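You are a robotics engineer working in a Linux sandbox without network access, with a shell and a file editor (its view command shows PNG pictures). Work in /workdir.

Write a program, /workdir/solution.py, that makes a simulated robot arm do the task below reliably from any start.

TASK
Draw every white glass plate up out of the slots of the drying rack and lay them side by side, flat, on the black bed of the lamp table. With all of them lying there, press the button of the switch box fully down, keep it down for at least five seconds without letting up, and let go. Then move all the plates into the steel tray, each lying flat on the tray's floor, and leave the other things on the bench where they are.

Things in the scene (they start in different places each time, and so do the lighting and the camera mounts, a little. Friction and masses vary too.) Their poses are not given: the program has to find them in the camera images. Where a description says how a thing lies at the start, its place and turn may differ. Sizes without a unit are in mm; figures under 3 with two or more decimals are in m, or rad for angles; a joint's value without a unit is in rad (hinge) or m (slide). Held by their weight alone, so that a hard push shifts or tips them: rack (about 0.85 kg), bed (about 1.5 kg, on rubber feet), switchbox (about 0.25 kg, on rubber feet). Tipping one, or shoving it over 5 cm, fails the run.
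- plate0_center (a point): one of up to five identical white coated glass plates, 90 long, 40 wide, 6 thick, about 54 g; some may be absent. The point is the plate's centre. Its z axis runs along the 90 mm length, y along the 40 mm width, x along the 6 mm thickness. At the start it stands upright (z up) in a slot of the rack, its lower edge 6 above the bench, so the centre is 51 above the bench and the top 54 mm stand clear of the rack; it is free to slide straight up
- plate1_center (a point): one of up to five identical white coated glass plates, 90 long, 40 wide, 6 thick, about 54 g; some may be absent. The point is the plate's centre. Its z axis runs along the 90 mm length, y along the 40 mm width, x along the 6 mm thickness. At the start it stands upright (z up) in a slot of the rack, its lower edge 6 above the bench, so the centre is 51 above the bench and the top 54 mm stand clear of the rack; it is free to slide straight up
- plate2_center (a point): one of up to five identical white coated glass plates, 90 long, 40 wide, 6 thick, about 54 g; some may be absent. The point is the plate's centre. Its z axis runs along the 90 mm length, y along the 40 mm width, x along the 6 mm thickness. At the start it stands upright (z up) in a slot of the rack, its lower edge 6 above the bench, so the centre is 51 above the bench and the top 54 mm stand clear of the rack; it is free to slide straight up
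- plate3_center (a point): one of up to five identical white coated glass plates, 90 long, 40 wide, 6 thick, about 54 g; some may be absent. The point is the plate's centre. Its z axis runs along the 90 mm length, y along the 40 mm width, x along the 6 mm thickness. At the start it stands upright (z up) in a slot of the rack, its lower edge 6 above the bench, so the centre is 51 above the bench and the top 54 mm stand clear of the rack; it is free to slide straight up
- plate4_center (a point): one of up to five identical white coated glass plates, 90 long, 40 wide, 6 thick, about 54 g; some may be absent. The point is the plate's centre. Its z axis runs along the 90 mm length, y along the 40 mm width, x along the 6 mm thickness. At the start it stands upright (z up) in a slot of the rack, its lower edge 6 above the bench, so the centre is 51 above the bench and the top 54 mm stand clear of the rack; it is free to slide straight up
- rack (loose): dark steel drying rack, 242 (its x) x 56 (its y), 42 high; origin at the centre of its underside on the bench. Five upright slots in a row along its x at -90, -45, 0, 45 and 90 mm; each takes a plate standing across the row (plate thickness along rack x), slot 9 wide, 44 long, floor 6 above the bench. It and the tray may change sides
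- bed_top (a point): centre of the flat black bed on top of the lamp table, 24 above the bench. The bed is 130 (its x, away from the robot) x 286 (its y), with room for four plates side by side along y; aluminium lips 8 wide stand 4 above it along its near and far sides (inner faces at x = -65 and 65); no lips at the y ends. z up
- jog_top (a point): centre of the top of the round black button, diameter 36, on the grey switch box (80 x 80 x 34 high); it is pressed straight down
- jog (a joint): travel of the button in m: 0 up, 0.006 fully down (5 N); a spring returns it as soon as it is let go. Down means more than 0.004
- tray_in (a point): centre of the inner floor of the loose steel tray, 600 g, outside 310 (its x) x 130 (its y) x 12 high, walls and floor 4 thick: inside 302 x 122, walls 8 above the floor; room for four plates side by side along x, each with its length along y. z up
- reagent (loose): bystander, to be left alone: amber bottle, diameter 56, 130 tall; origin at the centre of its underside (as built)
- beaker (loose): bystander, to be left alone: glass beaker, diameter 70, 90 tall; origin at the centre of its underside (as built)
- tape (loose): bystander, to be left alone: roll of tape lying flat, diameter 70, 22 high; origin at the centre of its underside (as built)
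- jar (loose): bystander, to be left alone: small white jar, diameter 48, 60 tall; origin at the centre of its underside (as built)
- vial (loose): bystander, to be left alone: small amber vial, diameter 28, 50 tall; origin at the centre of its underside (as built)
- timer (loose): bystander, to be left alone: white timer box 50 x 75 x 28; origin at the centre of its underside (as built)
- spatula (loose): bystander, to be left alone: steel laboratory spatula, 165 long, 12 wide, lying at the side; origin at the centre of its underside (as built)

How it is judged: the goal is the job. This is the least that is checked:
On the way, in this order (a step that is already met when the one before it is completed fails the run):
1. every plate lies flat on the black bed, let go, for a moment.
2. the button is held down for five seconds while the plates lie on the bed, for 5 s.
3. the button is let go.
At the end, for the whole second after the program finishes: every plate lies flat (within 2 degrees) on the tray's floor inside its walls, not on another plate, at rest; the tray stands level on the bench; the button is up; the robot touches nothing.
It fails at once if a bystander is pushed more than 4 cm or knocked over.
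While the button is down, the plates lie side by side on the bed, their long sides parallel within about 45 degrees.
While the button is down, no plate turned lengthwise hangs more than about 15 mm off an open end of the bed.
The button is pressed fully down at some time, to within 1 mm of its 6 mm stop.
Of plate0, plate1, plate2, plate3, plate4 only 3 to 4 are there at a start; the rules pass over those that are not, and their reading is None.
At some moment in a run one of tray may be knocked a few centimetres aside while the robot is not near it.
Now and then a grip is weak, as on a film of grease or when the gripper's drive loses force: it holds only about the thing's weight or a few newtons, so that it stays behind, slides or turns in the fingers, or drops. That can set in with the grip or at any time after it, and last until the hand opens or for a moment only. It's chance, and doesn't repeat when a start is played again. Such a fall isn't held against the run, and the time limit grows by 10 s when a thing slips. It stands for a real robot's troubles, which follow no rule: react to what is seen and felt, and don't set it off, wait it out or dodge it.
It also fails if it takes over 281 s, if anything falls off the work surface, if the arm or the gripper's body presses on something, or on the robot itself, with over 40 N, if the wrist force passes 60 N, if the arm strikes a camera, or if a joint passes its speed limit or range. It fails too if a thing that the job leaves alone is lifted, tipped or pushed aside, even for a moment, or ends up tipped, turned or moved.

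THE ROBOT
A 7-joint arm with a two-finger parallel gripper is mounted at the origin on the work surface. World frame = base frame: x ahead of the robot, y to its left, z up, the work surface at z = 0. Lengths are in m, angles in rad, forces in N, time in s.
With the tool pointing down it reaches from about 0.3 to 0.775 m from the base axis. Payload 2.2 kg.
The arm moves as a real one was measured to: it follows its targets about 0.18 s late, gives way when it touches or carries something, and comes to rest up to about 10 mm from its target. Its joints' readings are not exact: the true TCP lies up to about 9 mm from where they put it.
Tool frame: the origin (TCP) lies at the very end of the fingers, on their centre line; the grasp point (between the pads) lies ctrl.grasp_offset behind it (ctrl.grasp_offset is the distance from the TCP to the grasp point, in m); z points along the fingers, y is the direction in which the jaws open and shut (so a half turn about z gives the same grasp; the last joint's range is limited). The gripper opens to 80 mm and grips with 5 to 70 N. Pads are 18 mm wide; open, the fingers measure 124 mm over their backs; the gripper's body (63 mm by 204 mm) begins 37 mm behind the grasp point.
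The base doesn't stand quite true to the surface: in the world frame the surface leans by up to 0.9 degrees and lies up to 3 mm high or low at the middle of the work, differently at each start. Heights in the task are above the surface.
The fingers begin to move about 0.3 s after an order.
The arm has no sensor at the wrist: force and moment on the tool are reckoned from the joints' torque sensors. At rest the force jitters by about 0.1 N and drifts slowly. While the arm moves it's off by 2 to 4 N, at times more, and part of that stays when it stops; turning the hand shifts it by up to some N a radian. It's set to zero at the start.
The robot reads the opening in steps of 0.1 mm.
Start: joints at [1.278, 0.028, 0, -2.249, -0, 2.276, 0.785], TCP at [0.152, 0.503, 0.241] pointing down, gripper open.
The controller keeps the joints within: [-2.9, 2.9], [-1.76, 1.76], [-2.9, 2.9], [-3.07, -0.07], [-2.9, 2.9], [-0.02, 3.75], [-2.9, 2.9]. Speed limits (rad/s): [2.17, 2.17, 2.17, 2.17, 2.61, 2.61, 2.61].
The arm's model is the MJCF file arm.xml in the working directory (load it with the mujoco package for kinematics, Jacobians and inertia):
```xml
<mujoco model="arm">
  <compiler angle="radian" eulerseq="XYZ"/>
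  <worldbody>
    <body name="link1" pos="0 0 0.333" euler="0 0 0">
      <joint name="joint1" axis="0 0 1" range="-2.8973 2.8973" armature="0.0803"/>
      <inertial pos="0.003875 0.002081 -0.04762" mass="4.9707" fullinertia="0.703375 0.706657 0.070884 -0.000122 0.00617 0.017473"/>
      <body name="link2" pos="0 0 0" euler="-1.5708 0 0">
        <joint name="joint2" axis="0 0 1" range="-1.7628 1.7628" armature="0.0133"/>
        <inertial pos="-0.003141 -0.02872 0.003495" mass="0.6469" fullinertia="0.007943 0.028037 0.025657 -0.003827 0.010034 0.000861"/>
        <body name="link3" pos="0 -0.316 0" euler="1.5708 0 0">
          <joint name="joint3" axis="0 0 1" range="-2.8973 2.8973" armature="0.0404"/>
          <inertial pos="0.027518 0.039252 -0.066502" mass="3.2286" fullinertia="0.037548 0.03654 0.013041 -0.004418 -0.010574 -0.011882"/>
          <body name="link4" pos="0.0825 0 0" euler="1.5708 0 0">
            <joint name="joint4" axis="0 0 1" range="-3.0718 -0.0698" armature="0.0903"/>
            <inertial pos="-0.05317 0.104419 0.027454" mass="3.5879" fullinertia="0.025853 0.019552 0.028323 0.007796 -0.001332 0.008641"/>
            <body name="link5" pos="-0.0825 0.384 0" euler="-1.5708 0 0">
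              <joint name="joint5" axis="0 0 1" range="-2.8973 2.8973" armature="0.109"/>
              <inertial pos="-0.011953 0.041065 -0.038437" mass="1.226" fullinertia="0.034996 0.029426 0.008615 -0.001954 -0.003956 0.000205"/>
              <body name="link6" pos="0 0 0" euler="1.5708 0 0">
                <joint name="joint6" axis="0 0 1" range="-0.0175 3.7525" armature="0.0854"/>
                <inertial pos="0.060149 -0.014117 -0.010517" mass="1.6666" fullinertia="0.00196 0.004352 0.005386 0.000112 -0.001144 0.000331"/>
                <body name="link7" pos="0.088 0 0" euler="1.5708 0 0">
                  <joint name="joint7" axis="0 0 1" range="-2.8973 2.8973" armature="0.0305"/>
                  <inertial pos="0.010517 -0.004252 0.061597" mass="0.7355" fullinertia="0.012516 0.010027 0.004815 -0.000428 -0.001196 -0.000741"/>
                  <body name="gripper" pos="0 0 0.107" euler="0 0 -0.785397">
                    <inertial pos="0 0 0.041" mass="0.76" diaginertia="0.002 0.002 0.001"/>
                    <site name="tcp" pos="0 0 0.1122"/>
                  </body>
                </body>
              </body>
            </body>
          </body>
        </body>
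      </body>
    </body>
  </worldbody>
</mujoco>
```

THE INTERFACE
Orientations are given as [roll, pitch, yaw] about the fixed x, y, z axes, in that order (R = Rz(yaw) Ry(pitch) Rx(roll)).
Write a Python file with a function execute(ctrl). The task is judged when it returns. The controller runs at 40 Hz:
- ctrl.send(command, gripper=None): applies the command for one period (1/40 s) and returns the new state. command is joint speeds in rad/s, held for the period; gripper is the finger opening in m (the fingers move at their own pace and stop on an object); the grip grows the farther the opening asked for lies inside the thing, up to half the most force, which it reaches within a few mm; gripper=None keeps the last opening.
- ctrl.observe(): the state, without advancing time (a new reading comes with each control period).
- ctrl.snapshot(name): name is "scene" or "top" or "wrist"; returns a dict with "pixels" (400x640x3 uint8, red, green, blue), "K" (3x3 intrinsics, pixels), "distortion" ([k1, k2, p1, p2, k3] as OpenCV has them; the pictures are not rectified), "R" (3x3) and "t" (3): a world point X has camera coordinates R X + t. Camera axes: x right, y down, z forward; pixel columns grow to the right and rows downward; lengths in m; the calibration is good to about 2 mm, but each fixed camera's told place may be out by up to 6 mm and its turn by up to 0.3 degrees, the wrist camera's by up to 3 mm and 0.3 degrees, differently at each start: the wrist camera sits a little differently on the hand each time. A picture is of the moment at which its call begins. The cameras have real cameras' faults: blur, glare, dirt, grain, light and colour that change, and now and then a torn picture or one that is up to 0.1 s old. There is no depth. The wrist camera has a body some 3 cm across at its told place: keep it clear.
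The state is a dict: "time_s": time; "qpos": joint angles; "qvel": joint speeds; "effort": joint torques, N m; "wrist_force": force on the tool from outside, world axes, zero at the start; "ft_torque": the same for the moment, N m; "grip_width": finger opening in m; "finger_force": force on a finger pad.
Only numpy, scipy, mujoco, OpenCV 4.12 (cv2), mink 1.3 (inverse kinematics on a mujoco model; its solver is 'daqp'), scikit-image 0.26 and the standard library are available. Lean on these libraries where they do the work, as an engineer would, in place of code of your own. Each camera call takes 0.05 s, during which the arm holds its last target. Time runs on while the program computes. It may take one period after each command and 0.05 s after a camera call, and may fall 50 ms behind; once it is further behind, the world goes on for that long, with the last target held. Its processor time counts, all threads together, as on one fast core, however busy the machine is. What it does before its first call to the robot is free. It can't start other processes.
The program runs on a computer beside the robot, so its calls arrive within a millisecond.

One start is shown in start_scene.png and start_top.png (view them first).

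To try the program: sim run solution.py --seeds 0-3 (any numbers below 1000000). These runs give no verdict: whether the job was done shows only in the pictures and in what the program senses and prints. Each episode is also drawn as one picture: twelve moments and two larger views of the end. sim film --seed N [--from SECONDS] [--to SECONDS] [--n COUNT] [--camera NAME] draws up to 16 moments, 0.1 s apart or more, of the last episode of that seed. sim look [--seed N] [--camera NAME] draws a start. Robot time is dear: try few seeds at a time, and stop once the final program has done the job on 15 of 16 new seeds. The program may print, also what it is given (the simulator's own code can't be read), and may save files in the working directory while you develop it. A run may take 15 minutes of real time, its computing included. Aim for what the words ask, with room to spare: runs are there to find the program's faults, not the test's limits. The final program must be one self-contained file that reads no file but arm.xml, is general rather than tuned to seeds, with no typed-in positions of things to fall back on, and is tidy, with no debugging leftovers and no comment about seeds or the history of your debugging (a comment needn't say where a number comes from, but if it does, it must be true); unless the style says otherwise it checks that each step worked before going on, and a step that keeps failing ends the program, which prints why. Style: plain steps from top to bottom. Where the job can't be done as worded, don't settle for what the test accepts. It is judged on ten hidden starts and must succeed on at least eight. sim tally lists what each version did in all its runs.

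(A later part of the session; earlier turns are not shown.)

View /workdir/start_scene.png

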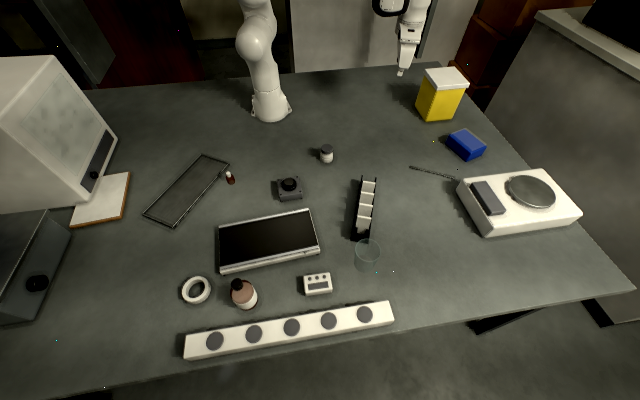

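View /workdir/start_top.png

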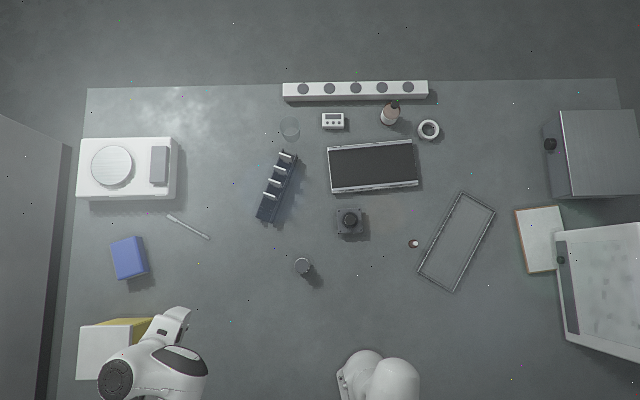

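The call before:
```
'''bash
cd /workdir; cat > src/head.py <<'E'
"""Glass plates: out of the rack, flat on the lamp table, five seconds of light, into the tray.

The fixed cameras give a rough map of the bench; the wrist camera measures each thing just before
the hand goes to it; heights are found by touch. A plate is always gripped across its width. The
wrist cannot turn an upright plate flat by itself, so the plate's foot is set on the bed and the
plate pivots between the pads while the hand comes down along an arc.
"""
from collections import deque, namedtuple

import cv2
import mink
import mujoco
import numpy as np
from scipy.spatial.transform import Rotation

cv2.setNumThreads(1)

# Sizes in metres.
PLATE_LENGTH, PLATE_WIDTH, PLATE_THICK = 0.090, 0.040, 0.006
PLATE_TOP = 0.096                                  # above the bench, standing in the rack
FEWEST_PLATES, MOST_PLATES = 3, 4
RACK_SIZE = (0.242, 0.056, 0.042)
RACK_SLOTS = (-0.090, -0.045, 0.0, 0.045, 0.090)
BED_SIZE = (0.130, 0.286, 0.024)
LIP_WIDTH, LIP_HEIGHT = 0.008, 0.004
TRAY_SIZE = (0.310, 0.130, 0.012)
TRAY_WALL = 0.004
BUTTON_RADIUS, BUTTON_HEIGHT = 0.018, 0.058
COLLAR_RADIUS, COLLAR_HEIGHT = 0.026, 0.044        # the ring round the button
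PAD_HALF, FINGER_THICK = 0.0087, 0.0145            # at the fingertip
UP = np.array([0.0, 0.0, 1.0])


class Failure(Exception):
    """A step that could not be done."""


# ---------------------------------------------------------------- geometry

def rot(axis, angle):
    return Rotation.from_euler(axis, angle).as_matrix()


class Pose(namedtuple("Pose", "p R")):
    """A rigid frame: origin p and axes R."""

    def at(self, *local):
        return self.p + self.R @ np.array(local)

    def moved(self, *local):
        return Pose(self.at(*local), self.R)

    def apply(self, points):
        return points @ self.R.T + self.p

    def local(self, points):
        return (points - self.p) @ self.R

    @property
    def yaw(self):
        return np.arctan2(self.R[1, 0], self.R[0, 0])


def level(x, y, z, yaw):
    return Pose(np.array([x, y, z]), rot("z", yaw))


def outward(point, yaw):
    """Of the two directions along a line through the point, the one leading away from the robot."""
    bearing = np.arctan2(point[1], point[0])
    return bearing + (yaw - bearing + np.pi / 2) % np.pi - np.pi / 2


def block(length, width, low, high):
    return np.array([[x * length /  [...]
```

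```text
0 1.7 0.1 [0, 5, 1, 0] [(-104, 22), (100, 22), (-36, 22), (32, 37)] [(96, 181), (-96, 131), (32, 145), (-32, 131)]
1 1.6 0.1 [1, 5, 1, 0] [(116, 35), (-64, 22), (56, 35), (-4, 35)] [(96, 47), (-96, 47), (32, 47), (-32, 47)]
2 1.6 0.1 [2, 3, 2, 0] [(-104, 91), (100, 24), (-36, 75), (32, 39)] [(96, 53), (-96, 57), (32, 53), (-32, 53)]
3 1.5 0.1 [2, 10, 5, 0] [(-108, 23), (72, 22), (-48, 43), (12, 54)] [(-92, 156), (88, 22), (-32, 118), (28, 58)]
4 1.6 0.1 [0, 4, 1, 0] [(-112, 48), (68, 22), (-52, 48), (8, 48)] [(96, 129), (-96, 54), (32, 106), (-32, 77)]
5 1.7 0.1 [2, 3, 0, 0] [(-104, 34), (100, 34), (-36, 34), (32, 34)] [(96, 199), (36, 139), (-24, 79), (-84, 19)]
6 1.6 0.1 [0, 5, 2, 3] [(-104, 70), (100, 25), (-36, 29), (32, 25)] [(96, 91), (-96, 66), (32, 66), (-32, 66)]
7 1.7 0.1 [2, 7, 2, 3] [(-104, 41), (100, 71), (-36, 31), (32, 34)] [(96, 58), (-96, 53), (32, 58), (-32, 64)]
8 1.7 0.1 [0, 11, 6, 0] [(-104, 55), (100, 32), (-36, 32), (32, 32)] [(96, 219), (-96, 88), (32, 206), (-32, 152)]
9 1.6 0.1 [0, 4, 1, 0] [(-104, 39), (100, 29), (32, 22), (-36, 17)] [(96, 139), (-96, 88), (32, 110), (-32, 88)]
10 1.6 0.1 [2, 4, 1, 0] [(96, 22), (-40, 20), (28, 35), (-108, 18)] [(96, 56), (-96, 61), (32, 56), (-32, 56)]
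11 1.6 0.1 [0, 13, 13, 0] [(-104, 20), (100, 28), (-36, 20), (32, 20)] [(96, 109), (-96, 144), (32, 109), (-32, 109)]
12 1.6 0.1 [0, 3, 13, 0] [(-104, 20), (100, 39), (-36, 20), (32, 40)] [(96, 177), (-96, 199), (32, 177), (-32, 187)]
13 1.6 0.1 [0, 6, 1, 0] [(-104, 51), (100, 29), (-36, 48), (32, 48)] [(96, 204), (-96, 65), (32, 177), (-32, 113)]
14 1.6 0.1 [0, 19, 5, 0] [(-104, 21), (100, 38), (-36, 33), (32, 38)] [(96, 212), (-96, 20), (32, 148), (-32, 84)]
15 1.5 0.1 [1, 9, 0, 0] [(-108, 53), (-48, 43), (12, 43), (72, 19)] [(96, 85), (-96, 100), (32, 85), (-32, 100)]
16 1.6 0.1 [0, 3, 2, 0] [(-104, 26), (100, 23), (-36, 52), (32, 50)] [(96, 165), (-96, 81), (32, 148), (-32, 95)]
17 1.6 0.1 [2, 3, 11, 3] [(-104, 68), (100, 50), (-36, 68), (32, 50)] [(96, 76), (-96, 76), (32, 76), (-32, 76)]
18 1.5 0.1 [1, 5, 7, 0] [(-116, 46), (64, 20), (-56, 32), (4, 32)] [(96, 169), (-96, 85), (32, 131), (-32, 125)]
19 1.5 0.1 [1, 2, 1, 3] [(-104, 37), (100, 42), (-36, 37), (32, 42)] [(96, 259), (-96, 217), (32, 224), (-32, 217)]
20 1.6 0.1 [0, 2, 1, 0] [(108, 48), (48, 71), (-12, 31), (-72, 11)] [(96, 85), (-96, 101), (32, 85), (-32, 85)]
21 1.7 0.1 [1, 2, 4, 0] [(-104, 28), (100, 49), (-36, 44), (32, 44)] [(96, 78), (-96, 78), (32, 78), (-32, 78)]
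22 1.7 0.1 [0, 14, 6, 0] [(-104, 38), (100, 41), (-36, 35), (32, 37)] [(96, 103), (-96, 83), (32, 103), (-32, 103)]
23 1.7 0.1 [0, 10, 2, 0] [(-108, 51), (96, 20), (-40, 51), (28, 51)] [(96, 80), (-96, 101), (32, 89), (-32, 89)]
24 1.7 0.1 [0, 8, 3, 4] [(112, 42), (52, 55), (-8, 52), (-68, 19)] [(-96, 123), (32, 35), (-32, 96), (96, 12)]
25 1.5 0.1 [0, 13, 2, 3] [(-104, 58), (100, 26), (-36, 51), (32, 30)] [(96, 238), (-96, 72), (32, 174), (-32, 110)]
26 1.5 0.1 [1, 12, 1, 3] [(-108, 24), (96, 21), (-40, 58), (28, 76)] [(96, 86), (-96, 86), (32, 86), (-32, 86)]
27 1.5 0.1 [0, 7, 4, 3] [(-108, 26), (96, 21), (-40, 28), (28, 43)] [(96, 159), (-96, 63), (32, 96), (-32, 63)]
28 1.6 0.1 [0, 16, 1, 0] [(-104, 47), (100, 30), (-36, 23), (32, 25)] [(96, 52), (-96, 108), (32, 62), (-32, 96)]
29 1.4 0.1 [0, 0, 10, 0] [(-104, 31), (100, 26), (-36, 21), (32, 29)] [(96, 105), (-96, 43), (32, 76), (-32, 73)]
30 1.5 0.1 [1, 9, 3, 0] [(-116, 117), (-56, 117), (4, 61), (64, 1)] [(96, 30), (-96, 82), (32, 30), (-32, 39)]
31 1.4 0.1 [0, 4, 11, 0] [(-104, 83), (100, 27), (-36, 37), (32, 31)] [(96, 93), (-96, 55), (32, 93), (-32, 93)]
32 1.5 0.1 [0, 4, 2, 0] [(-104, 28), (100, 47), (-36, 43), (32, 51)] [(96, 188), (-96, 22), (32, 124), (-32, 60)]
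33 1.4 0.1 [0, 24, 2, 0] [(-104, 33), (100, 36), (-36, 22), (32, 33)] [(96, 198), (-96, 73), (32, 198), (-32, 137)]
0.57 0 0 -0.116 True [-0.09  0.58 -0.   -2.11  2.1   3.09 -1.39] 0.058 0.0
0.57 0 0 0 True [ 0.    0.58  0.   -2.48  0.    3.52  0.79] 0.027 0.0
0.57 0 0 0.116 False [-0.07  0.57  0.15 -2.16 -1.97  3.03  2.78] 0.058 6.0
0.58 -0.12 0.15 -0.116 True [-0.34  0.65  0.   -2.03  1.4   2.92 -1.05] 0.03 0.0
0.58 -0.12 0.15 0 True [-0.12  0.58 -0.   -2.14  1.82  3.02 -1.28] 0.04 0.0
0.58 -0.12 0.15 0.116 True [ 0.09  0.56 -0.   -2.14  2.31  3.11 -1.58] 0.064 0.0
0.6 0.13 -0.15 -0.116 False [-0.27  0.59  0.17 -2.14 -2.01  3.03  2.78] 0.062 6.1
0.6 0.13 -0.15 0 True [ 0.13  0.61 -0.   -2.09 -1.69  3.01  2.73] 0.039 0.0
0.6 0.13 -0.15 0.116 True [ 0.35  0.68 -0.   -1.97 -1.29  2.91  2.52] 0.029 0.0
0.72 -0.12 0.15 -0.116 True [-0.31  0.9   0.   -1.61  0.8   2.86 -0.41] 0.038 0.0
0.72 -0.12 0.15 0 True [-0.11  0.81  0.   -1.8   0.99  3.   -0.44] 0.032 0.0
0.72 -0.12 0.15 0.116 True [ 0.09  0.77  0.   -1.89  1.12  3.11 -0.38] 0.032 0.0
0.72 0.13 -0.15 -0.116 True [-0.08  0.76 -0.   -1.89 -1.13  3.11  1.98] 0.031 0.0
0.72 0.13 -0.15 0 True [ 0.13  0.81 -0.   -1.79 -0.98  2.99  2.02] 0.032 0.0
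0.72 0.13 -0.15 0.116 True [ 0.32  0.91 -0.   -1.6  -0.79  2.85  1.98] 0.038 0.0
0.62 0.13 0.15 -0.116 True [ 0.16  0.68 -0.   -1.99  1.73  3.15 -0.94] 0.05 0.0
0.62 0.13 0.15 0 True [ 0.05  0.68  0.   -1.98 -1.83  3.19  2.52] 0.035 0.0
0.62 0.13 0.15 0.116 True [ 0.28  0.68 -0.   -1.99 -1.56  3.08  2.45] 0.044 0.0
```

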